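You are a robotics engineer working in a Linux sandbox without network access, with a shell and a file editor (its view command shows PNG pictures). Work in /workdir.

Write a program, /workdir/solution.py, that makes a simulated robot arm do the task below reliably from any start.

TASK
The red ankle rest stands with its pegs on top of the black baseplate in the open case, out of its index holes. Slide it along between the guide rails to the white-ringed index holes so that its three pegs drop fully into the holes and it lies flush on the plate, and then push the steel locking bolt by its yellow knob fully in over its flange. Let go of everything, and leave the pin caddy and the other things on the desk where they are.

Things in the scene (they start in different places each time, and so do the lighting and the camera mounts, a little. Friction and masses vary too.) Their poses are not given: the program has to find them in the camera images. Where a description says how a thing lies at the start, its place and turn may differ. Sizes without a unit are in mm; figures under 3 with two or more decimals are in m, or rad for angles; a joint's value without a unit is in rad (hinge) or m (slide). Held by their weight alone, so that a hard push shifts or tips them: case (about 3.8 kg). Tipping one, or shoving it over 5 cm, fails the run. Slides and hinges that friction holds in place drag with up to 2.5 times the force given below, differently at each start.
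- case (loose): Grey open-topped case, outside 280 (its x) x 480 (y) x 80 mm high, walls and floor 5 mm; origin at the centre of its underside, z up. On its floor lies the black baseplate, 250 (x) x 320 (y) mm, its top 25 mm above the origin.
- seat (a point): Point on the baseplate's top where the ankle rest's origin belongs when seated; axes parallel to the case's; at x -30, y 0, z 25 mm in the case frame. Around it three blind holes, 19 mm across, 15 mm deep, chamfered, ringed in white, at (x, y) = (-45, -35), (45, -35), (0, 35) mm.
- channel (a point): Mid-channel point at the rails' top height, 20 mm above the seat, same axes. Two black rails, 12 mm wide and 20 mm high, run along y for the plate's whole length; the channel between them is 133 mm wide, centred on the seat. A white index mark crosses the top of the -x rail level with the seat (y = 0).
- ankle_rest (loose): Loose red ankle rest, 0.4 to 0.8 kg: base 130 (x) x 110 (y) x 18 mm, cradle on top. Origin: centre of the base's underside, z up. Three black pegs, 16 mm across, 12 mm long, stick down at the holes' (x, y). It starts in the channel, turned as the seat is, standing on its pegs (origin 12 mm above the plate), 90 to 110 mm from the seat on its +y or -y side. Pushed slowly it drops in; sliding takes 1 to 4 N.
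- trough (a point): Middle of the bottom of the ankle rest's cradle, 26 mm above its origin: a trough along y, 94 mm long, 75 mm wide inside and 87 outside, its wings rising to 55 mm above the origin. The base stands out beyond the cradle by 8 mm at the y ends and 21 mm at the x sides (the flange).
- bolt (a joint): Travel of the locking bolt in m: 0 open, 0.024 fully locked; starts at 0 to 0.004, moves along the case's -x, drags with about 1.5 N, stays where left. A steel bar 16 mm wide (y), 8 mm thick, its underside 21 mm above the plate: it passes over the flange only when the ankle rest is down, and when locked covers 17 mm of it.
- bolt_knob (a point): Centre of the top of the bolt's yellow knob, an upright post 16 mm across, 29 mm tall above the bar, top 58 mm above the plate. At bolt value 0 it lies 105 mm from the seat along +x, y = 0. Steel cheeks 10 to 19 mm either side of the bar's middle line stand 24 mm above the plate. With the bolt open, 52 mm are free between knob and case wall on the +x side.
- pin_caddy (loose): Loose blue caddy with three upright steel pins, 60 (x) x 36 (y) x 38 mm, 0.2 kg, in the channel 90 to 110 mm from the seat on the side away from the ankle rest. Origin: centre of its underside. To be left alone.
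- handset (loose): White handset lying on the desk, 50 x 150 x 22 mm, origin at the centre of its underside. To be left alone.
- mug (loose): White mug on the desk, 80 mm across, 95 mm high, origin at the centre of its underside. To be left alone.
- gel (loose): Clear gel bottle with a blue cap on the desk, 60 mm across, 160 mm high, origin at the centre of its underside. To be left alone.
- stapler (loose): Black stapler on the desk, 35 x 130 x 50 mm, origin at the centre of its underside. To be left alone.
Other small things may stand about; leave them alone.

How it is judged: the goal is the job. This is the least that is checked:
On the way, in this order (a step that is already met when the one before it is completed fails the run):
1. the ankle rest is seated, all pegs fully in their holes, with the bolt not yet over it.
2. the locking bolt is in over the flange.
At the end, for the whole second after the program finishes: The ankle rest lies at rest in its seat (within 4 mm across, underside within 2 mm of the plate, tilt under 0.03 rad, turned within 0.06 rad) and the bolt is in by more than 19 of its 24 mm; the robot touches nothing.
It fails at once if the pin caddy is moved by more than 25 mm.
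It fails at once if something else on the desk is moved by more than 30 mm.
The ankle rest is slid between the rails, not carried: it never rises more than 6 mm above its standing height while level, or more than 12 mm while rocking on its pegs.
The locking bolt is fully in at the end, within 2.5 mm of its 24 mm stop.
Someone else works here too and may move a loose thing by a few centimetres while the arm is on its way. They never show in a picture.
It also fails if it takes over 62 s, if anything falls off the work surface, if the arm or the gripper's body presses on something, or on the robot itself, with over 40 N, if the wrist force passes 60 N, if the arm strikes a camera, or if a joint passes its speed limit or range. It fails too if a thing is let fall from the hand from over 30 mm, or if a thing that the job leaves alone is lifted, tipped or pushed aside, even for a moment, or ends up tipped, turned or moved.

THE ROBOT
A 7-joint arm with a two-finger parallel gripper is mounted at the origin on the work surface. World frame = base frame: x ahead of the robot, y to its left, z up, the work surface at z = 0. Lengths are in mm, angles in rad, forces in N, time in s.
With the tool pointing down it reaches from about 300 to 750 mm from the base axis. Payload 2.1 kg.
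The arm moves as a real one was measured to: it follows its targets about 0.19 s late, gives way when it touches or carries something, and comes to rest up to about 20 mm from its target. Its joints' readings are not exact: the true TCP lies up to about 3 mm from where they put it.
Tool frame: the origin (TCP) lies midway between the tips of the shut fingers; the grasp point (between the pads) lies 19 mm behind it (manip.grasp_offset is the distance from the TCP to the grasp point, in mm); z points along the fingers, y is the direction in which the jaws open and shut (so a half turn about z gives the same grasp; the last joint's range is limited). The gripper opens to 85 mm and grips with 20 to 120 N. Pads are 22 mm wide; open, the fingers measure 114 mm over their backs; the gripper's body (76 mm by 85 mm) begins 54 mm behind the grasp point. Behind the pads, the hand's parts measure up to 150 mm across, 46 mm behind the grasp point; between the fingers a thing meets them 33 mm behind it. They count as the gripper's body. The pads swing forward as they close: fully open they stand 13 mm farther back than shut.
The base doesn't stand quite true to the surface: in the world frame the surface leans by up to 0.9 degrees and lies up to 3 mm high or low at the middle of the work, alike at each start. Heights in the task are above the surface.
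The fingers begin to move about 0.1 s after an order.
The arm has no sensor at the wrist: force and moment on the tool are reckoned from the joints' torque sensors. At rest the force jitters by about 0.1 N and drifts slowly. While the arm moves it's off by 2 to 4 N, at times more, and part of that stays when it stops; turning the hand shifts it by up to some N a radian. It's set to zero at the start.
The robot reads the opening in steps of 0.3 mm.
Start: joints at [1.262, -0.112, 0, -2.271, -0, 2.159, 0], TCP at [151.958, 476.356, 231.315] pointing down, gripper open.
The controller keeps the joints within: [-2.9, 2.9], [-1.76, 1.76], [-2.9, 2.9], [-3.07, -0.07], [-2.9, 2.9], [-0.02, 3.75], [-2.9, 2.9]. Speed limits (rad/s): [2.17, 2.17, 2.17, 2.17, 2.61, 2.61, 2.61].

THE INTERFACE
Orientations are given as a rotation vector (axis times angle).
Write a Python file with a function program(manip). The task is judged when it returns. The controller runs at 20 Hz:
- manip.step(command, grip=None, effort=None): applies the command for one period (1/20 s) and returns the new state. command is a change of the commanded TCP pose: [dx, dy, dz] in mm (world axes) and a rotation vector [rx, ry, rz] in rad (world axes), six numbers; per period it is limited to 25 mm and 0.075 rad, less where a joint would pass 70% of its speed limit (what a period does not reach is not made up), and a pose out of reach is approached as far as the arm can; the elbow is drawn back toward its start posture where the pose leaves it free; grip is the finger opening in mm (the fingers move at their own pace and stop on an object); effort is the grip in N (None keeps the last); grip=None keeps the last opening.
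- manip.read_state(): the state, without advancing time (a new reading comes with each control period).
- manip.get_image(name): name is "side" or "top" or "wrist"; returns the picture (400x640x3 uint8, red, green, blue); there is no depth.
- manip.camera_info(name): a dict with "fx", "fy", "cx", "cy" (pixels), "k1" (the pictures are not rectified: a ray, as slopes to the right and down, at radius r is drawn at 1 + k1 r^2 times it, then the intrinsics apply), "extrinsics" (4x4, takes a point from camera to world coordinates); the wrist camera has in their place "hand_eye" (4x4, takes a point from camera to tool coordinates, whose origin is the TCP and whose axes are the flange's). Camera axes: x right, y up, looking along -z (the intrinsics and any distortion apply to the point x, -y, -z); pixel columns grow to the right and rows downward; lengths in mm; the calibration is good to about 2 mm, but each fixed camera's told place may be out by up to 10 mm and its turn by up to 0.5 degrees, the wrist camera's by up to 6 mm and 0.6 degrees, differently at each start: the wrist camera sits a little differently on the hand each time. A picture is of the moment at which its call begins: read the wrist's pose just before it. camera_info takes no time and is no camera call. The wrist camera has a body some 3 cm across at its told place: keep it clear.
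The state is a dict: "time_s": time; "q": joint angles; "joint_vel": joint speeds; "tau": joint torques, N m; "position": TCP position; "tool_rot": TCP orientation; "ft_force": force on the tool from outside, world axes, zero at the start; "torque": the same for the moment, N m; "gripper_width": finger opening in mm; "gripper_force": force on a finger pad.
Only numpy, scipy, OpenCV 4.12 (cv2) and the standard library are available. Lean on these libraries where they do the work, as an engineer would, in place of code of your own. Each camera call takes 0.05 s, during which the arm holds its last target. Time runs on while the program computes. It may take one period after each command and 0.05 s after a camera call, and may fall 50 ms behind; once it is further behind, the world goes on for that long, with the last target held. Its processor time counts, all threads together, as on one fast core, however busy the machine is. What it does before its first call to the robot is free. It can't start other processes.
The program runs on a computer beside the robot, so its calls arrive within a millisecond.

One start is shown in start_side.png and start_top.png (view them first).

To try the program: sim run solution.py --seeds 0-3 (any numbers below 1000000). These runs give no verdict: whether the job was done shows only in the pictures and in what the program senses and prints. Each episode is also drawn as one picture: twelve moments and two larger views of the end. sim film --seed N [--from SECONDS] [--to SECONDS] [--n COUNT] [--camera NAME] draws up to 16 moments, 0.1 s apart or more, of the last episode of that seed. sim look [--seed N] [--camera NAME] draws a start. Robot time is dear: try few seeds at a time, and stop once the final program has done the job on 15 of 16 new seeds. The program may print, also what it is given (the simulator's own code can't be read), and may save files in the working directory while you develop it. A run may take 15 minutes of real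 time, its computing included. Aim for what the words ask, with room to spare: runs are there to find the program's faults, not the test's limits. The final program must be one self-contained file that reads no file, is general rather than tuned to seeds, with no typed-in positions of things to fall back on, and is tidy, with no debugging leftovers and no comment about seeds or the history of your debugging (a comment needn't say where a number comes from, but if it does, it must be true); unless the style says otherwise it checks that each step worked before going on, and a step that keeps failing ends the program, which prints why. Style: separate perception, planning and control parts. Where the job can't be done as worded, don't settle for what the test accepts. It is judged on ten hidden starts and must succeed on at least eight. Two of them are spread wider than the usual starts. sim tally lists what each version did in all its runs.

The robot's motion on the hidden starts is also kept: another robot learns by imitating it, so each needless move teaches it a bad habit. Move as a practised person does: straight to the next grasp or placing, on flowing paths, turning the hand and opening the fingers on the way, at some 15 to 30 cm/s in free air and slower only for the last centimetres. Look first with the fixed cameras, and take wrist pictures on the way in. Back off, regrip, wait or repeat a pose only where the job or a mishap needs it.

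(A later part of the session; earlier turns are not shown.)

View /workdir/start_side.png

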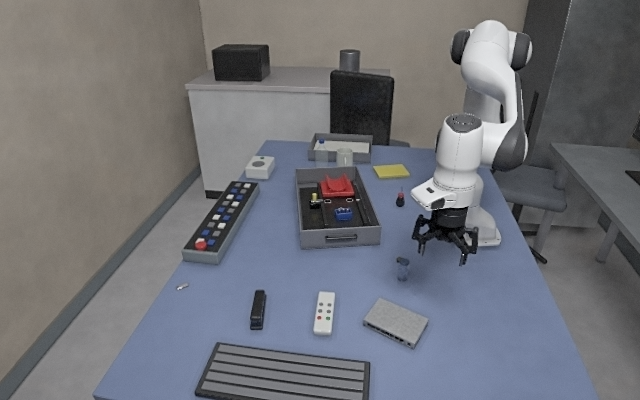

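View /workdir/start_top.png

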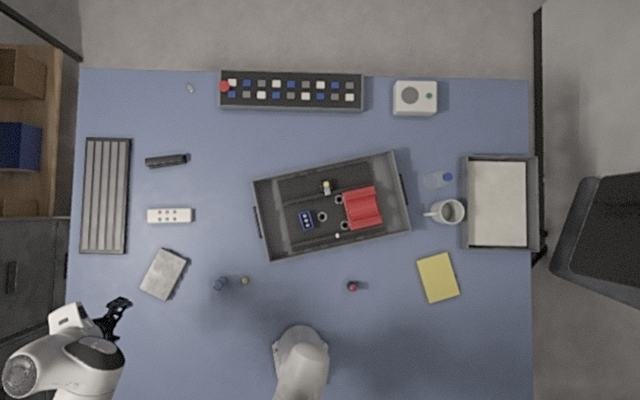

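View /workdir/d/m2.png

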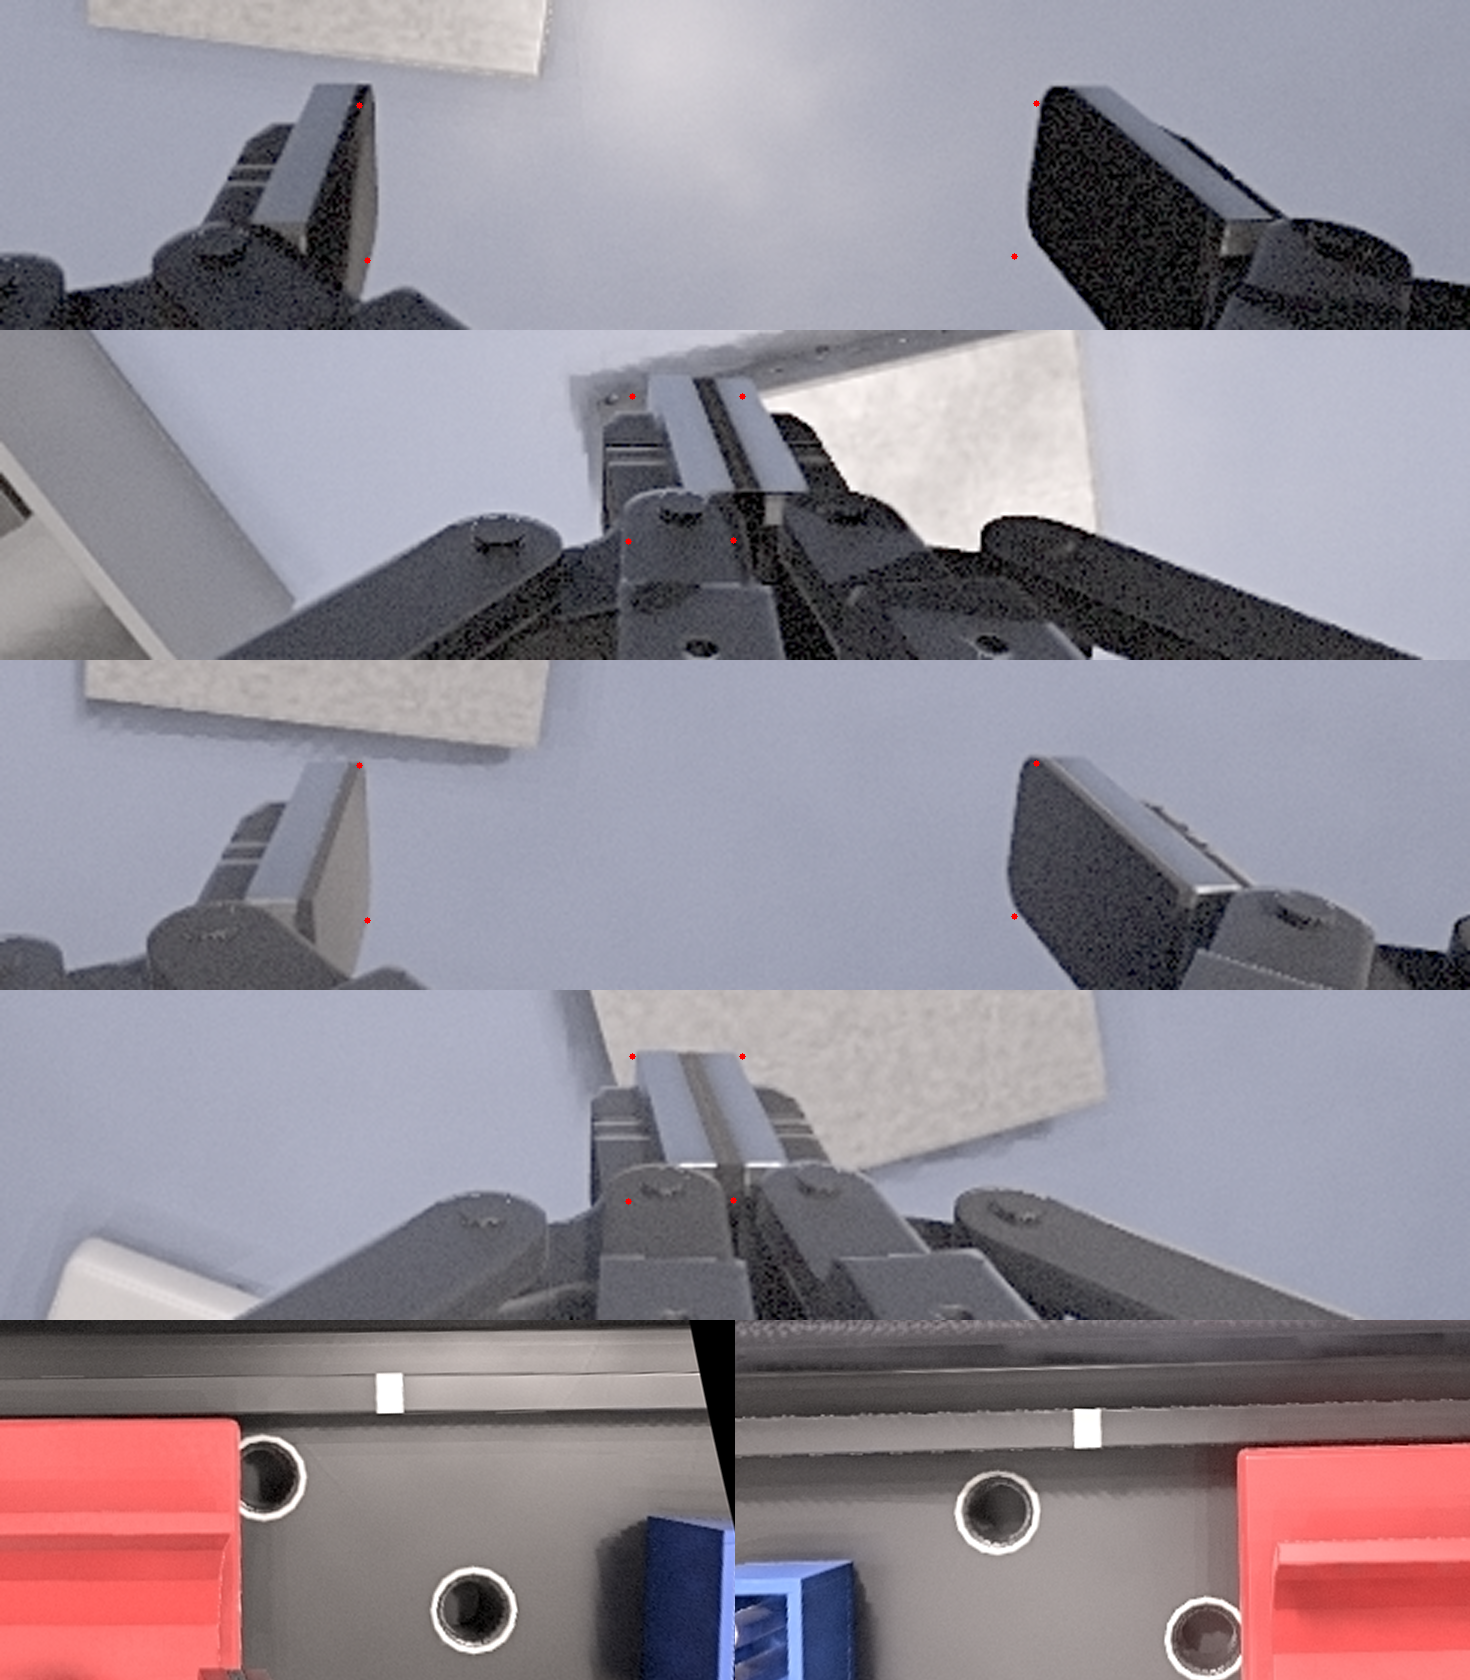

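```bash
cd /workdir; cat > solution.py <<'E'
"""Slide the ankle rest into its index holes, then push the locking bolt over its flange.

Both pushes are made with the shut fingers, the hand pointing down and lined up with the case.
Lengths are in mm. The seat frame has its origin at the seat and the axes of the case.
"""
from collections import deque, namedtuple

import cv2
import numpy as np
from scipy.ndimage import map_coordinates
from scipy.optimize import least_squares
from scipy.spatial.transform import Rotation

# The things, in the seat frame
SEAT_HEIGHT = 25.0
HOLES = np.array([[-45.0, -35.0, 0.0], [45.0, -35.0, 0.0], [0.0, 35.0, 0.0]])
RING_RADIUS = 13.2
MARK = np.array([-72.5, 0.0, 20.0])
MARK_HALF_SIZE = (6.0, 4.0)
PEG_LENGTH = 12.0
REST_HALF_LENGTH = 55.0
TROUGH_HEIGHT = 26.0
KNOB_OPEN_X, KNOB_RADIUS, KNOB_FOOT, KNOB_TOP = 105.0, 8.0, 29.0, 58.0
BOLT_TRAVEL = 24.0

# The fingers, in the tool frame
PAD_HALF_WIDTH = 11.0
OPEN_PAD_SETBACK = 13.0
SHUT_HALF_THICKNESS = 12.0

X, Y, Z = np.eye(3)


class StepFailed(Exception):
    """A step of the job could not be done; the message says why."""


class Pose(namedtuple("Pose", "rot origin")):
    """A rigid frame."""

    @classmethod
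    def of(cls, values):
        """Frame from (x, y, z, tilt about x, tilt about y, turn about z)."""
        tilt = cv2.Rodrigues(np.array([values[3], values[4], 0.0]))[0]
        return cls(cv2.Rodrigues(Z * values[5])[0] @ tilt, np.array(values[:3], float))

    def outward(self, points):
        return np.asarray(points) @ self.rot.T + self.origin

    def inward(self, points):
        return (np.asarray(points) - self.origin) @ self.rot


# ------------------------------------------------------------------------------ perception

class View:
    """A picture together with the model of the camera that took it."""

    def __init__(self, image, info, camera_to_world):
        self.image = image
        self.focal = np.array([info["fx"], info["fy"]])
        self.centre = np.array([info["cx"], info["cy"]])
        self.k1 = info["k1"]
        self.pose = Pose(camera_to_world[:3, :3] * [1, -1, -1], camera_to_world[:3, 3])
        self.clear = np.zeros(image.shape[:2], np.uint8)
        self.clear[3:-3, 3:-3] = 1

    def slopes(self, points):
        local = self.pose.inward(points)
        return local[..., :2] / local[..., 2:]

    def pixels(self, points):
        slopes = self.slopes(points)
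        return slopes * (1 + self.k1 * (slopes ** 2).sum(-1, keepdims=True)) * self.focal + self.centre

    def pixel_slopes(self, pixels):
        drawn = ((np.asarray(pixels, float) - self.centre) / self.focal).reshape(-1, 1, 2)
        return cv2.undistortPoints(drawn, np.eye(3), np.array([self.k1, 0, 0, 0])).reshape(-1, 2)

    def at_height(self, pixels, z):
        slopes = self.pixel_slopes(pixels)
        rays = np.c_[slopes, np.ones(len(slopes))] @ self.pose.rot.T
        return self.pose.origin + rays * (z - self.pose.origin[2]) / rays[:, 2:]

    def mm_per_pixel(self, point):
        return self.pose.inward(point)[2] / self.focal[0]


def prism(profile, half_length):
    """Corners of an (x, z) profile drawn out along y."""
    return np.array([(x, y, z) for x, z in profile for y in (-half_length, half_length)])


def rest_shape():
    """The ankle rest as convex parts: its base, less what the rails hide, and the cradle's staves."""
    parts = [prism([(-65, 18), (65, 18), (65, 8), (58, 0), (-58, 0), (-65, 8)], REST_HALF_LENGTH)]
    angles = np.linspace(-1.318, 1.318, 8)
    for pair in zip(angles, angles[1:]):
        parts.append(prism([(r * np.sin(a), 64.7 - r * np.cos(a)) for a in pair for r in (38.7, 44.9)], 47))
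    return parts


def knob_shape():
    angles = np.linspace(0, 2 * np.pi, 20, endpoint=False)
    return [np.array([(KNOB_RADIUS * np.cos(a), KNOB_RADIUS * np.sin(a), z)
                      for a in angles for z in (KNOB_FOOT, KNOB_TOP)])]


REST_SHAPE, KNOB_SHAPE = rest_shape(), knob_shape()

# What the shut hand hides of a wrist picture, in pixels from the fingertips' near edge
HAND_OUTLINE = np.array([(-24, -6), (24, -6), (48, 10), (76, 42), (112, 40), (320, 128), (320, 220),
                         (-278, 220), (-270, 128), (-70, 40), (-42, 42), (-42, 8)])


def red_mask(image):
    r, g, b = cv2.split(image.astype(np.int16))
    excess = r - np.maximum(g, b)
    return ((excess > 25) & (4 * excess > r) & (3 * (g - b) < excess)).astype(np.uint8)


def yellow_mask(image):
    r, g, b = cv2.split(image.astype(np.int16))
    excess = np.minimum(r, g) - b
    return ((excess > 22) & (7 * excess > g) & (r - g < excess)).astype(np.uint8)


def contours(view, mask):
    return cv2.findContours(mask & view.clear, cv2.RETR_EXTERNAL, cv2.CHAIN_APPROX_NONE)[0]


def nearest_blob(view, mask, point, min_area, max_distance):
    """Contour of the blob of at least min_area (mm^2) nearest to a point, or None."""
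    least = min_area / view.mm_per_pixel(point) ** 2
    blobs = [c[:, 0] for c in contours(view, mask) if cv2.contourArea(c) > least]
    gaps = [np.linalg.norm(view.at_height(b.mean(0), point[2]) - point) for b in blobs]
    return blobs[np.argmin(gaps)] if blobs and min(gaps) < max_distance else None


def free_outline(view, contour, count=150):
    """Slopes of the contour's points, less those along the hand or the picture's border."""
    inner = cv2.erode(view.clear, np.ones((5, 5), np.uint8))
    points = contour[inner[contour[:, 1], contour[:, 0]] > 0]
    return view.pixel_slopes(points[::len(points) // count + 1]) if len(points) > 20 else None


def edge_distance(points, start, end):
    along = end - start
    offset = points - start
    cross = offset[..., 0] * along[..., 1] - offset[..., 1] * along[..., 0]
    return cross / (np.hypot(along[..., 0], along[..., 1]) + 1e-12)


def silhouette_edges(view, shape, pose, outline):
    """For each outline point, both ends of the shape's silhouette edge that it belongs to."""
    gaps, edges = [], []
    for part in shape:
        drawn = view.slopes(pose.outward(part))
        hull = cv2.convexHull(drawn.astype(np.float32), returnPoints=False)[:, 0]
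        pairs = np.c_[hull, np.roll(hull, -1)]
        outside = edge_distance(outline[:, None], drawn[pairs[:, 0]], drawn[pairs[:, 1]])
        gaps.append(outside.max(1))
        edges.append(part[pairs[outside.argmax(1)]])
    return np.array(edges)[np.argmin(gaps, 0), np.arange(len(outline))]


def fit_silhouette(view, shape, outline, pose_of, values, other_errors, tolerances):
    """Adjust values until the shape at pose_of(values) fills the outline.

    There is one round for each tolerance (pixels). Returns the values and the share of the outline that fits.
    """
    def misses(trial):
        ends = view.slopes(pose_of(trial).outward(edges))
        return edge_distance(outline, ends[:, 0], ends[:, 1]) * view.focal[0]

    def errors(trial):
        return np.concatenate([weights * misses(trial), other_errors(trial)])

    for tolerance in tolerances:
        edges = silhouette_edges(view, shape, pose_of(values), outline)
        weights = 0.4 / (1 + (misses(values) / tolerance) ** 2)
        values = least_squares(errors, values, method="lm", x_scale="jac", ftol=1e-2).x
    return values, np.mean(np.abs(misses(values)) < 3)


def mark_template(x, y):
    return np.clip(MARK_HALF_SIZE[0] + 0.5 - np.abs(x), 0, 1) * np.clip(MARK_HALF_SIZE[1] + 0.5 - np.abs(y), 0, 1)


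def ring_template(x, y):
    radius = np.hypot(x, y)
    return np.clip(1.5 - np.abs(radius - RING_RADIUS), 0, 1) - 0.25 * (radius < 10)


def find_markers(view, seat, reach, slack):
    """Search along the channel for the index mark and the rings, each within slack of the pattern.

    Returns the pattern's score, its shift along y, and the markers seen as (seat point, world point).
    """
    white = cv2.min(view.image[..., 1], view.image[..., 2]).astype(np.float32)
    blur = max(0.7, 0.6 * view.mm_per_pixel(seat.origin))
    markers = [(MARK, mark_template, 11)] + [(hole, ring_template, 17) for hole in HOLES]
    scores = []
    for point, template, half in markers:
        x, y = np.mgrid[-slack - half:slack + half + 1, -reach - half:reach + half + 1]
        pixels = view.pixels(seat.outward(np.dstack([x, y, 0 * x]) + point)).astype(np.float32)
        strip = cv2.remap(white, pixels, None, cv2.INTER_LINEAR, borderMode=cv2.BORDER_REPLICATE)
        clear = cv2.erode(cv2.remap(view.clear, pixels, None, cv2.INTER_NEAREST), np.ones((13, 13), np.uint8))
        patch = template(*np.mgrid[-half:half + 1, -half:half + 1]).astype(np.float32)
        score = cv2.matchTemplate(strip, cv2.GaussianBlur(patch, (0, 0), blur), cv2.TM_CCOEFF_NORMED)
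        scores.append(np.clip(score, 0, 1) * clear[half:-half, half:-half])
    window = np.ones((1, 2 * slack + 1), np.uint8)
    total = sum(cv2.dilate(score.max(0, keepdims=True), window)[0] ** 2 for score in scores)
    best = int(np.median(np.flatnonzero(total == total.max())))
    first = max(best - slack, 0)
    seen = []
    for (point, _, _), score in zip(markers, scores):
        _, peak, _, (column, row) = cv2.minMaxLoc(score[:, first:best + slack + 1])
        if peak > 0.65:
            seen.append((point, seat.outward(point + [row - slack, first + column - reach, 0])))
    return total[best], best - reach, seen


def wrist_mount_error(view, opening):
    """How far the wrist camera sits from its told place, from the open pads' edges; view is in the tool frame."""
    grey = cv2.GaussianBlur(np.log(view.image[..., 2] + np.float32(20)), (0, 0), 1.2)
    points, outward = [], []
    for side in (-1, 1):
        tip = np.array([0, side * opening / 2, -OPEN_PAD_SETBACK])
        for start, end, normal, count in ((-8 * X, 8 * X, -side * Y, 8),
                                          (PAD_HALF_WIDTH * X - 4 * Z, PAD_HALF_WIDTH * X - 16 * Z, X - side * Y, 4),
                                          (side * Y - PAD_HALF_WIDTH * X, 6 * side * Y - PAD_HALF_WIDTH * X, -X, 5)):
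            points.extend(tip + np.linspace(start, end, count))
            outward.extend([0.5 * normal] * count)
    points, outward = np.array(points), np.array(outward)
    best = np.zeros(3)
    for grid in (np.mgrid[-8:9, -8:9, -6:7:2], np.mgrid[-4:5, -4:5, -8:9:2] / 4):
        trials = best + grid.reshape(3, -1).T
        beyond, within = (map_coordinates(grey, view.pixels(points + way - trials[:, None]).T[::-1], order=1)
                          for way in (outward, -outward))
        step = beyond - within
        contrast = (np.sign(step) * np.sqrt(np.abs(step))).mean(0)
        best = trials[contrast.argmax()]
    return best if contrast.max() > 0.2 else np.zeros(3)


class Perception:
    """Keeps track of the case, the ankle rest and the knob."""

    # Spread of (x, y, z, tilt, tilt, turn): the seat about its last estimate, the rest about its pose in the channel
    SEAT_SPREAD = np.array([30, 30, 3, 0.004, 0.004, 0.1])
    STANDING_SPREAD = np.array([0.7, 60, 0.1, 0.001, 0.001, 0.006])
    DROPPING_SPREAD = np.array([0.7, 60, 20, 0.1, 0.02, 0.006])

    def __init__(self, manip):
        self.manip = manip
        self.mount_error = np.zeros(3)
        self.seat_values = None   # the seat frame in the world
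        self.rest_values = None   # the ankle rest in the seat frame
        self.knob = np.array([KNOB_OPEN_X, 0.0])

    @property
    def seat(self):
        return Pose.of(self.seat_values)

    @property
    def rest_y(self):
        return self.rest_values[1]

    @property
    def bolt_travel(self):
        return KNOB_OPEN_X - self.knob[0]

    def rest_is_seated(self):
        _, y, z, pitch, roll, _ = self.rest_values
        return abs(y) < 4 and z < 4 and np.hypot(pitch, roll) < 0.05

    def calibrate_wrist(self):
        info = self.manip.camera_info("wrist")
        opening = self.manip.read_state()["gripper_width"]
        view = View(self.manip.get_image("wrist"), info, np.array(info["hand_eye"]))
        self.mount_error = wrist_mount_error(view, opening)

    def survey(self):
        """Find the case and the rest with the top camera: a red oblong with the markers and the knob beside it."""
        info = self.manip.camera_info("top")
        view = View(self.manip.get_image("top"), info, np.array(info["extrinsics"]))
        yellow = yellow_mask(view.image)
        options = []
        for contour in contours(view, red_mask(view.image)):
            rim = view.at_height(contour[:, 0], SEAT_HEIGHT + 30)[:, :2].astype(np.float32)
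            centre, size, degrees = cv2.minAreaRect(rim)
            if min(size) < 85 or max(size) > 170:
                continue
            for quarter in range(4):
                values = np.array([*centre, SEAT_HEIGHT, 0, 0, np.radians(degrees - 90 * quarter)])
                score, shift, seen = find_markers(view, Pose.of(values), reach=160, slack=9)
                values[:3] = Pose.of(values).outward(shift * Y)
                knob = Pose.of(values).outward([KNOB_OPEN_X, 0, KNOB_TOP])
                has_knob = nearest_blob(view, yellow, knob, 30, 20) is not None
                if len(seen) + has_knob >= 2:
                    options.append((score + has_knob, values, shift))
        if not options:
            return False
        _, self.seat_values, shift = max(options, key=lambda option: option[0])
        self.rest_values = np.array([0, -shift, PEG_LENGTH, 0, 0, 0])
        return self._fit_scene(view, self.SEAT_SPREAD * [1, 1, 0.01, 0.1, 0.1, 1], self.STANDING_SPREAD)

    def look_at_rest(self, standing=True):
        """Update the seat and the rest from a wrist picture; unless it is standing, its height is measured too."""
        if standing:
            return self._fit_scene(self._wrist_view(), self.SEAT_SPREAD, self.STANDING_SPREAD)
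        return self._fit_scene(self._wrist_view(), self.SEAT_SPREAD * [1, 1, 0.01, 0.1, 0.1, 0.03],
                               self.DROPPING_SPREAD)

    def look_at_knob(self):
        """Update the knob's place in the seat frame from a wrist picture."""
        view, seat = self._wrist_view(), self.seat
        middle = seat.outward([*self.knob, (KNOB_FOOT + KNOB_TOP) / 2])
        blob = nearest_blob(view, yellow_mask(view.image), middle, 100, 60)
        outline = None if blob is None else free_outline(view, blob)
        if outline is None:
            return False
        guess = seat.inward(view.at_height(blob.mean(0), middle[2]))[0, :2]
        knob, share = fit_silhouette(view, KNOB_SHAPE, outline, lambda xy: Pose(seat.rot, seat.outward([*xy, 0])),
                                     guess, lambda xy: (xy - guess) / 30, (10, 4, 2, 2))
        if share > 0.5:
            self.knob = knob
        return share > 0.5

    def _wrist_view(self):
        state, info = self.manip.read_state(), self.manip.camera_info("wrist")
        image = self.manip.get_image("wrist")
        tool = Pose(Rotation.from_rotvec(state["tool_rot"]).as_matrix(), state["position"])
        mount = np.c_[tool.rot, tool.outward(self.mount_error)]
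        view = View(image, info, mount @ info["hand_eye"])
        hand = HAND_OUTLINE + view.pixels(tool.outward(-PAD_HALF_WIDTH * X))
        cv2.fillPoly(view.clear, [hand.astype(np.int32)], 0)
        return view

    def _fit_scene(self, view, seat_spread, rest_spread):
        """Fit the rest's silhouette, which gives the channel, then the markers, which place the seat along it."""
        def rest_pose(values):
            seat, rest = Pose.of(values[:6]), Pose.of(values[6:])
            return Pose(seat.rot @ rest.rot, seat.outward(rest.origin))

        def prior_errors(values):
            return (values - expected) / spread

        def marker_errors(values):
            misses = (view.slopes(Pose.of(values[:6]).outward(model)) - found) * view.focal[0]
            return np.concatenate([misses.ravel(), prior_errors(values)])

        values = np.r_[self.seat_values, self.rest_values]
        expected = np.r_[self.seat_values, 0, self.rest_y, PEG_LENGTH, 0, 0, 0]
        spread = np.r_[seat_spread, rest_spread]
        blob = nearest_blob(view, red_mask(view.image), rest_pose(values).outward(TROUGH_HEIGHT * Z), 3000, 120)
        outline = None if blob is None else free_outline(view, blob)
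        if outline is None:
            return False
        values, _ = fit_silhouette(view, REST_SHAPE, outline, rest_pose, values, prior_errors, (200, 100, 40, 15, 5))
        _, _, seen = find_markers(view, Pose.of(values[:6]), reach=70, slack=7)
        if not seen:
            return False
        model = np.array([point for point, _ in seen])
        found = view.slopes([point for _, point in seen])
        values, share = fit_silhouette(view, REST_SHAPE, outline, rest_pose, values, marker_errors, (3, 2))
        if share > 0.6:
            self.seat_values, self.rest_values = values[:6], values[6:]
        return share > 0.6


# -------------------------------------------------------------------------------- planning
E
cat > off.py <<'E'
import pickle,glob,time,sys,numpy as np,cv2
import solution as S
np.set_printoptions(precision=3,suppress=True,linewidth=200)
class M:
    def set(s,p): s.p=p
    def read_state(s): return s.p[0]
    def camera_info(s,n): return s.p[1]
    def get_image(s,n): return s.p[2]
last={}
_f=S.fit_silhouette
def f(view,shape,outline,pose_of,*a):
    r=_f(view,shape,outline,pose_of,*a);last.update(view=view,shape=shape,pose=pose_of(r[0]),share=r[1],outline=outline);return r
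S.fit_silhouette=f
_m=S.find_markers
def fm(*a,**k):
    r=_m(*a,**k);last['mk']=(round(float(r[0]),2),len(r[2]));last['seen']=r[2];return r
S.find_markers=fm
def draw():
    v=last['view'];im=v.image[:,:,::-1].copy();im[v.clear==0]//=2
    for p in last['shape']: cv2.polylines(im,[(cv2.convexHull(v.pixels(last['pose'].outward(p)).astype(np.float32))*16).astype(np.int32)],True,(255,255,0),1,16,4)
    for q in v.pixels(v.pose.outward(np.c_[last['outline'],np.ones(len(last['outline']))])): cv2.circle(im,tuple(q.round().astype(int).tolist()),1,(0,255,0),-1)
    for _,q in last['seen']: cv2.circle(im,tuple(v.pixels(q).round().astype(int).tolist()),2,(255,0,255),-1)
    return im
def sheet(ims,f,n=3):
    ims=ims+[0*ims[0]]*(-len(ims)%n);cv2.imwrite(f,np.vstack([np.hstack(ims[i:i+n]) for i in range(0,len(ims),n)]))
if __name__=='__main__':
    m=M();ims=[]
    for fn in sorted(glob.glob('d/cap*')):
        o=pickle.load(open(fn,'rb'));P=S.Perception(m);m.set(o['top']);t=time.process_time();ok=P.survey();t1=time.process_time();m.set(o['wrist']);P.calibrate_wrist()
        print(ok,P.seat_values,P.rest_values,last['mk'],P.mount_error,round(t1-t,3),round(time.process_time()-t1,3))
    for fn in sorted(glob.glob('d/dry*')):
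        pics,_=pickle.load(open(fn,'rb'));P=S.Perception(m);m.set(pics[0][1:]);ok=P.survey();m.set(pics[1][1:]);P.calibrate_wrist();print(ok,P.seat_values,P.rest_values,last['mk'],P.mount_error)
        for i in (5,6,7,8,9,11,14,15,16):
            m.set(pics[i][1:]);t=time.process_time();ok=P.look_at_rest(i<16);print(i,ok,P.seat_values,P.rest_values,last['mk'],round(last['share'],2),round(time.process_time()-t,3))
            if i in(6,7,14,16): ims.append(draw())
        for i in (17,20,21):
            m.set(pics[i][1:]);print(P.look_at_knob(),P.knob,last['share'])
            if i<21: ims.append(draw())
    sheet(ims,'d/m.png')
E
python3 off.py
```

View /workdir/d/m.png

```text
True [531.53  188.053  25.      0.     -0.      0.228] [-0.003 90.124 12.001  0.    -0.    -0.   ] (2.77, 4) [-4.25 -4.    2.  ] 0.075 0.024
True [535.863 -50.562  25.      0.     -0.     -0.204] [ -0.022 103.103  12.001  -0.     -0.     -0.   ] (3.12, 4) [-6.75  0.75  0.5 ] 0.084 0.024
True [533.596 -77.827  25.      0.     -0.     -0.241] [ -0.019 107.534  12.001  -0.     -0.      0.   ] (2.81, 4) [-5.25  1.75  2.5 ] 0.077 0.024
True [ 509.345 -104.045   25.       0.       0.       0.033] [ 0.004 92.941 12.001  0.     0.    -0.   ] (2.68, 3) [-1.5   0.25  3.5 ] 0.087 0.025
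True [492.372 131.955  25.     -0.     -0.     -0.12 ] [  -0.055 -101.271   12.001   -0.      -0.       0.   ] (3.02, 4) [ 2.25  1.5  -1.5 ]
5 True [493.608 129.099  26.275   0.002  -0.003  -0.113] [  -0.644 -101.7     11.993    0.      -0.      -0.001] (2.38, 3) 1.0 0.041
6 True [490.069 129.489  26.268   0.002  -0.003  -0.107] [  -0.006 -101.678   12.      -0.      -0.       0.   ] (0.61, 1) 1.0 0.04
7 True [492.062 130.386  23.552   0.002  -0.003  -0.116] [  -0.325 -102.967   11.996   -0.      -0.       0.002] (1.94, 2) 0.99 0.039
8 True [491.826 131.499  22.552   0.002  -0.003  -0.115] [  -0.088 -103.36    11.999   -0.      -0.       0.001] (1.05, 1) 0.88 0.042
9 True [491.803 131.267  22.444   0.001  -0.003  -0.113] [  -0.113 -103.096   12.      -0.      -0.       0.001] (0.93, 1) 0.88 0.043
11 True [491.76  131.028  22.346   0.001  -0.003  -0.113] [  -0.12  -102.874   12.      -0.      -0.       0.001] (0.89, 1) 0.88 0.046
14 False [491.76  131.028  22.346   0.001  -0.003  -0.113] [  -0.12  -102.874   12.      -0.      -0.       0.001] (0.15, 0) 0.8 0.035
15 True [491.994 131.884  23.137   0.001  -0.004  -0.113] [  -0.258 -103.113   11.997    0.       0.       0.001] (1.78, 3) 1.0 0.044
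16 True [492.135 131.538  23.137   0.001  -0.004  -0.112] [  -0.439 -102.344   12.343    0.016    0.005    0.002] (2.03, 3) 1.0 0.046
True [102.05   0.32] 0.839622641509434
True [103.297   0.959] 1.0
True [103.102  -0.887] 0.9452054794520548
True [532.599 -58.256  25.      0.     -0.     -0.215] [-0.028 99.135 12.001 -0.    -0.    -0.   ] (2.95, 4) [-0.75  0.   -3.5 ]
5 False [532.599 -58.256  25.      0.     -0.     -0.215] [-0.028 99.135 12.001 -0.    -0.    -0.   ] (0.03, 0) 1.0 0.031
6 True [542.231 -58.894  29.051  -0.     -0.002  -0.193] [-0.65  99.728 11.998  0.    -0.    -0.002] (2.48, 3) 0.97 0.045
7 True [541.552 -59.164  29.291   0.     -0.003  -0.199] [ -0.741 100.325  12.002   0.     -0.     -0.002] (2.75, 3) 0.71 0.05
8 True [541.666 -59.305  29.737   0.002  -0.004  -0.202] [ -0.382 100.495  12.003   0.     -0.     -0.003] (2.68, 3) 0.63 0.048
9 True [541.718 -59.744  28.945   0.003  -0.005  -0.196] [ -0.402 101.013  12.004  -0.     -0.      0.001] (2.76, 3) 0.64 0.045
11 True [541.903 -59.613  28.972   0.003  -0.005  -0.197] [ -0.443 101.019  12.005  -0.     -0.      0.   ] (2.8, 3) 0.67 0.042
14 True [541.811 -60.106  27.269   0.004  -0.004  -0.199] [ -0.241 101.551  12.      0.     -0.     -0.003] (2.66, 3) 0.66 0.041
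15 True [541.036 -61.293  23.912   0.002  -0.005  -0.195] [ -1.57  100.532  11.993  -0.      0.     -0.004] (2.89, 4) 0.94 0.038
16 True [540.273 -61.171  23.913   0.002  -0.005  -0.194] [ -1.341 100.288  11.626  -0.009   0.022  -0.004] (3.01, 4) 0.91 0.039
True [101.652  -2.023] 1.0
False [101.652  -2.023] 1.0
True [102.197  -3.358] 1.0
```

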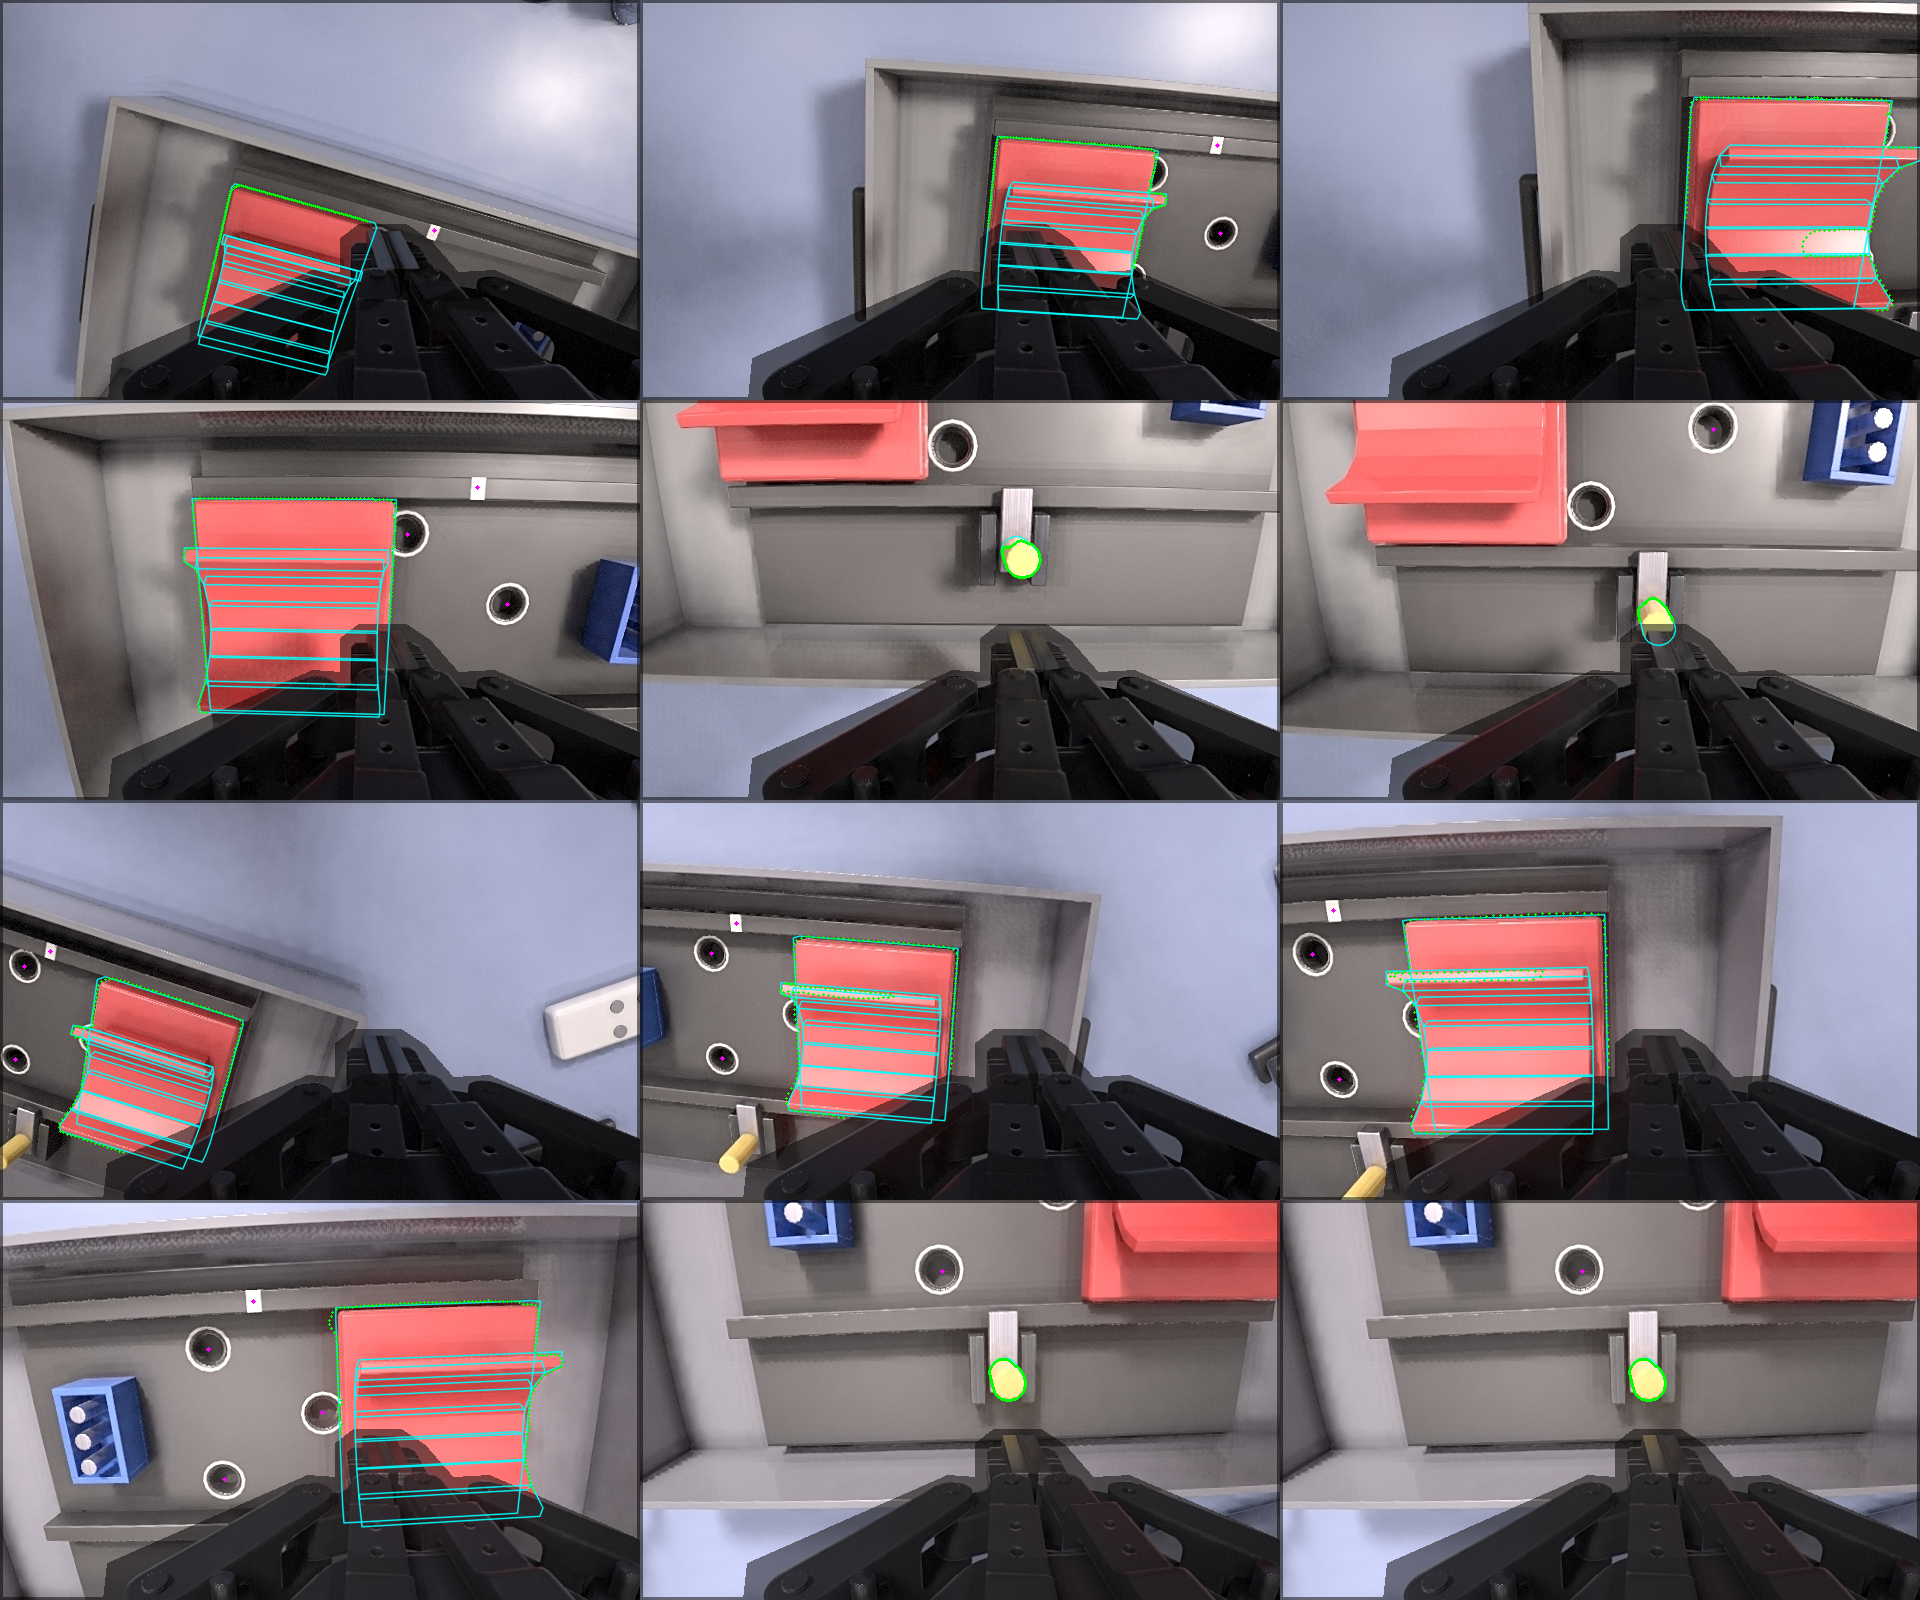

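```bash
cd /workdir; python3 - <<'E'
import pickle,numpy as np
pics,_=pickle.load(open('d/dry_533_-59.pkl','rb'))
im=pics[14][3]
print(im[108:126,250].tolist());print(im[160,312:334].tolist());print(im[168:186,130].tolist());print(im[295,130:150].tolist())
im=pics[16][3]
print(im[102:118,420].tolist());print(im[122,324:345].tolist())
print(pics[20][3][205:240:2,360].tolist())
E
python3 - <<'E'
s=open('/workdir/solution.py').read()
a=s.index('def red_mask');b=s.index('def yellow_mask')
s=s[:a]+'''def red_mask(image):
    """Red surfaces with their pale highlights, without the red glow that they cast on their surroundings."""
    r, g, b = cv2.split(image.astype(np.int16))
    excess = r - np.maximum(g, b)
    reddish = (excess > 20) & (2 * (g - b) < excess)
    vivid = reddish & (excess > 40) & (3 * excess > r)
    if not vivid.any():
        return vivid.astype(np.uint8)
    plain = excess > 0.5 * np.median(excess[vivid])
    highlight = r > 0.95 * np.median(r[vivid])
    return (reddish & (plain | highlight)).astype(np.uint8)


'''+s[b:]
open('/workdir/solution.py','w').write(s)
E
python3 off.py
```

View /workdir/d/m.png

```text
[[121, 108, 107], [121, 107, 107], [126, 111, 110], [125, 108, 108], [113, 93, 92], [85, 60, 60], [76, 46, 45], [42, 4, 4], [51, 1, 1], [137, 72, 71], [209, 126, 125], [221, 123, 122], [230, 125, 124], [255, 150, 149], [255, 184, 183], [255, 167, 166], [243, 132, 131], [245, 129, 128]]
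[[227, 97, 97], [228, 98, 98], [229, 100, 99], [227, 98, 98], [223, 95, 95], [226, 101, 100], [197, 76, 76], [185, 72, 72], [170, 69, 69], [162, 78, 78], [139, 74, 74], [83, 34, 35], [70, 33, 34], [72, 43, 43], [64, 38, 38], [64, 41, 41], [59, 37, 38], [81, 61, 63], [90, 72, 74], [91, 75, 77], [82, 66, 69], [86, 70, 73]]
[[193, 129, 128], [183, 118, 117], [174, 107, 106], [190, 119, 118], [231, 157, 156], [244, 170, 169], [255, 195, 194], [255, 195, 194], [255, 195, 194], [255, 195, 194], [255, 194, 193], [255, 194, 193], [255, 192, 191], [255, 188, 187], [255, 164, 163], [227, 121, 120], [211, 101, 100], [194, 86, 84]]
[[112, 98, 98], [118, 104, 104], [119, 104, 104], [121, 106, 106], [123, 108, 107], [127, 112, 111], [126, 110, 110], [124, 107, 107], [126, 107, 106], [124, 99, 99], [129, 96, 95], [138, 92, 92], [206, 147, 147], [248, 179, 178], [255, 182, 181], [255, 178, 177], [255, 179, 178], [255, 179, 178], [255, 178, 177], [255, 179, 178]]
[[119, 89, 88], [104, 69, 68], [87, 46, 45], [71, 21, 21], [77, 18, 18], [98, 26, 26], [209, 119, 119], [234, 126, 126], [249, 128, 127], [246, 116, 115], [253, 120, 119], [255, 129, 128], [255, 125, 124], [251, 121, 120], [255, 127, 126], [255, 126, 125]]
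[[75, 52, 52], [79, 56, 55], [77, 53, 52], [78, 53, 53], [75, 49, 49], [80, 54, 54], [76, 49, 49], [74, 47, 47], [78, 50, 50], [75, 46, 45], [76, 44, 43], [80, 42, 41], [82, 32, 32], [103, 34, 34], [224, 133, 132], [233, 120, 120], [242, 115, 115], [245, 113, 112], [251, 120, 120], [255, 142, 141], [255, 135, 134]]
[[225, 208, 208], [227, 209, 207], [227, 207, 203], [226, 206, 200], [204, 185, 176], [204, 183, 160], [252, 230, 181], [255, 237, 170], [255, 240, 168], [255, 243, 169], [255, 242, 168], [255, 243, 167], [255, 242, 164], [254, 243, 163], [254, 245, 168], [255, 255, 192], [255, 255, 196], [255, 242, 177]]
True [531.395 188.173  25.     -0.      0.      0.229] [ 0.025 90.154 11.999 -0.     0.    -0.   ] (2.75, 4) [-4.25 -4.    2.  ] 0.073 0.019
True [535.732 -50.461  25.     -0.      0.     -0.205] [ -0.014 103.322  11.999   0.      0.     -0.   ] (3.11, 4) [-6.75  0.75  0.5 ] 0.062 0.016
True [533.514 -77.843  25.     -0.     -0.     -0.24 ] [ -0.041 108.508  11.999   0.      0.     -0.   ] (2.83, 4) [-5.25  1.75  2.5 ] 0.058 0.018
True [ 509.861 -103.517   25.      -0.      -0.       0.039] [ 0.002 92.24  11.999 -0.    -0.    -0.   ] (2.69, 3) [-1.5   0.25  3.5 ] 0.062 0.018
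True [492.333 132.096  25.      0.     -0.     -0.119] [  -0.05  -101.001   11.999    0.       0.       0.   ] (3.01, 4) [ 2.25  1.5  -1.5 ]
5 True [497.174 128.546  20.638   0.002  -0.003  -0.108] [   0.01  -103.322   11.989    0.      -0.      -0.002] (2.25, 3) 0.99 0.03
6 True [493.221 132.738  20.765   0.002  -0.003  -0.1  ] [   0.232 -104.457   12.001    0.       0.      -0.002] (0.69, 1) 1.0 0.028
7 True [493.721 134.624  17.447   0.003  -0.004  -0.112] [   0.114 -105.132   11.993   -0.      -0.      -0.   ] (1.91, 2) 1.0 0.029
8 True [492.337 137.37   15.561   0.003  -0.004  -0.109] [   0.565 -105.949   11.998   -0.       0.      -0.004] (1.06, 1) 0.96 0.026
9 True [492.279 137.161  15.74    0.003  -0.003  -0.109] [   0.585 -105.781   12.      -0.       0.      -0.005] (0.96, 1) 0.98 0.03
11 True [492.167 137.099  15.434   0.003  -0.002  -0.109] [   0.606 -105.638   12.      -0.       0.      -0.005] (0.92, 1) 0.95 0.029
14 False [492.167 137.099  15.434   0.003  -0.002  -0.109] [   0.606 -105.638   12.      -0.       0.      -0.005] (0.15, 0) 0.84 0.022
15 True [492.442 133.868  19.897   0.004  -0.003  -0.109] [   0.089 -104.756   11.993   -0.       0.      -0.   ] (1.74, 3) 1.0 0.03
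16 True [492.517 133.106  19.898   0.004  -0.003  -0.108] [   0.11  -104.181   12.654    0.012    0.001    0.   ] (2.03, 3) 1.0 0.028
True [102.617  -0.928] 0.8679245283018868
True [103.903  -0.509] 1.0
True [103.752  -2.368] 0.9726027397260274
True [532.823 -57.971  25.     -0.      0.     -0.211] [-0.045 98.611 11.999  0.     0.    -0.   ] (2.95, 4) [-0.75  0.   -3.5 ]
5 False [532.823 -57.971  25.     -0.      0.     -0.211] [-0.045 98.611 11.999  0.     0.    -0.   ] (0.02, 0) 1.0 0.017
6 True [544.337 -63.837  23.592  -0.001  -0.003  -0.199] [ -0.342 102.128  11.992   0.     -0.     -0.001] (2.41, 3) 1.0 0.026
7 True [542.617 -63.574  23.385  -0.001  -0.005  -0.198] [  0.078 102.248  11.995   0.     -0.     -0.003] (2.64, 3) 1.0 0.024
8 True [541.857 -63.58   23.843  -0.     -0.006  -0.201] [  0.007 102.614  11.999   0.     -0.     -0.003] (2.75, 3) 1.0 0.025
9 True [541.891 -63.415  23.683  -0.001  -0.007  -0.203] [ -0.041 102.262  11.996   0.     -0.     -0.001] (2.76, 3) 1.0 0.025
11 True [542.151 -63.7    23.48   -0.     -0.008  -0.2  ] [  0.028 102.633  11.998   0.     -0.     -0.003] (2.73, 3) 1.0 0.024
14 True [542.288 -63.394  23.181  -0.001  -0.009  -0.199] [ -0.014 102.64   11.995   0.     -0.     -0.001] (2.68, 3) 1.0 0.027
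15 True [540.968 -62.51   21.772  -0.003  -0.009  -0.199] [  0.022 102.052  11.988  -0.      0.     -0.004] (2.91, 4) 1.0 0.029
16 True [540.827 -62.168  21.773  -0.003  -0.009  -0.199] [ -0.25  102.095  11.923  -0.018   0.006  -0.003] (2.92, 4) 1.0 0.028
True [101.634  -0.72 ] 1.0
False [101.634  -0.72 ] 1.0
True [102.171  -2.109] 1.0
```

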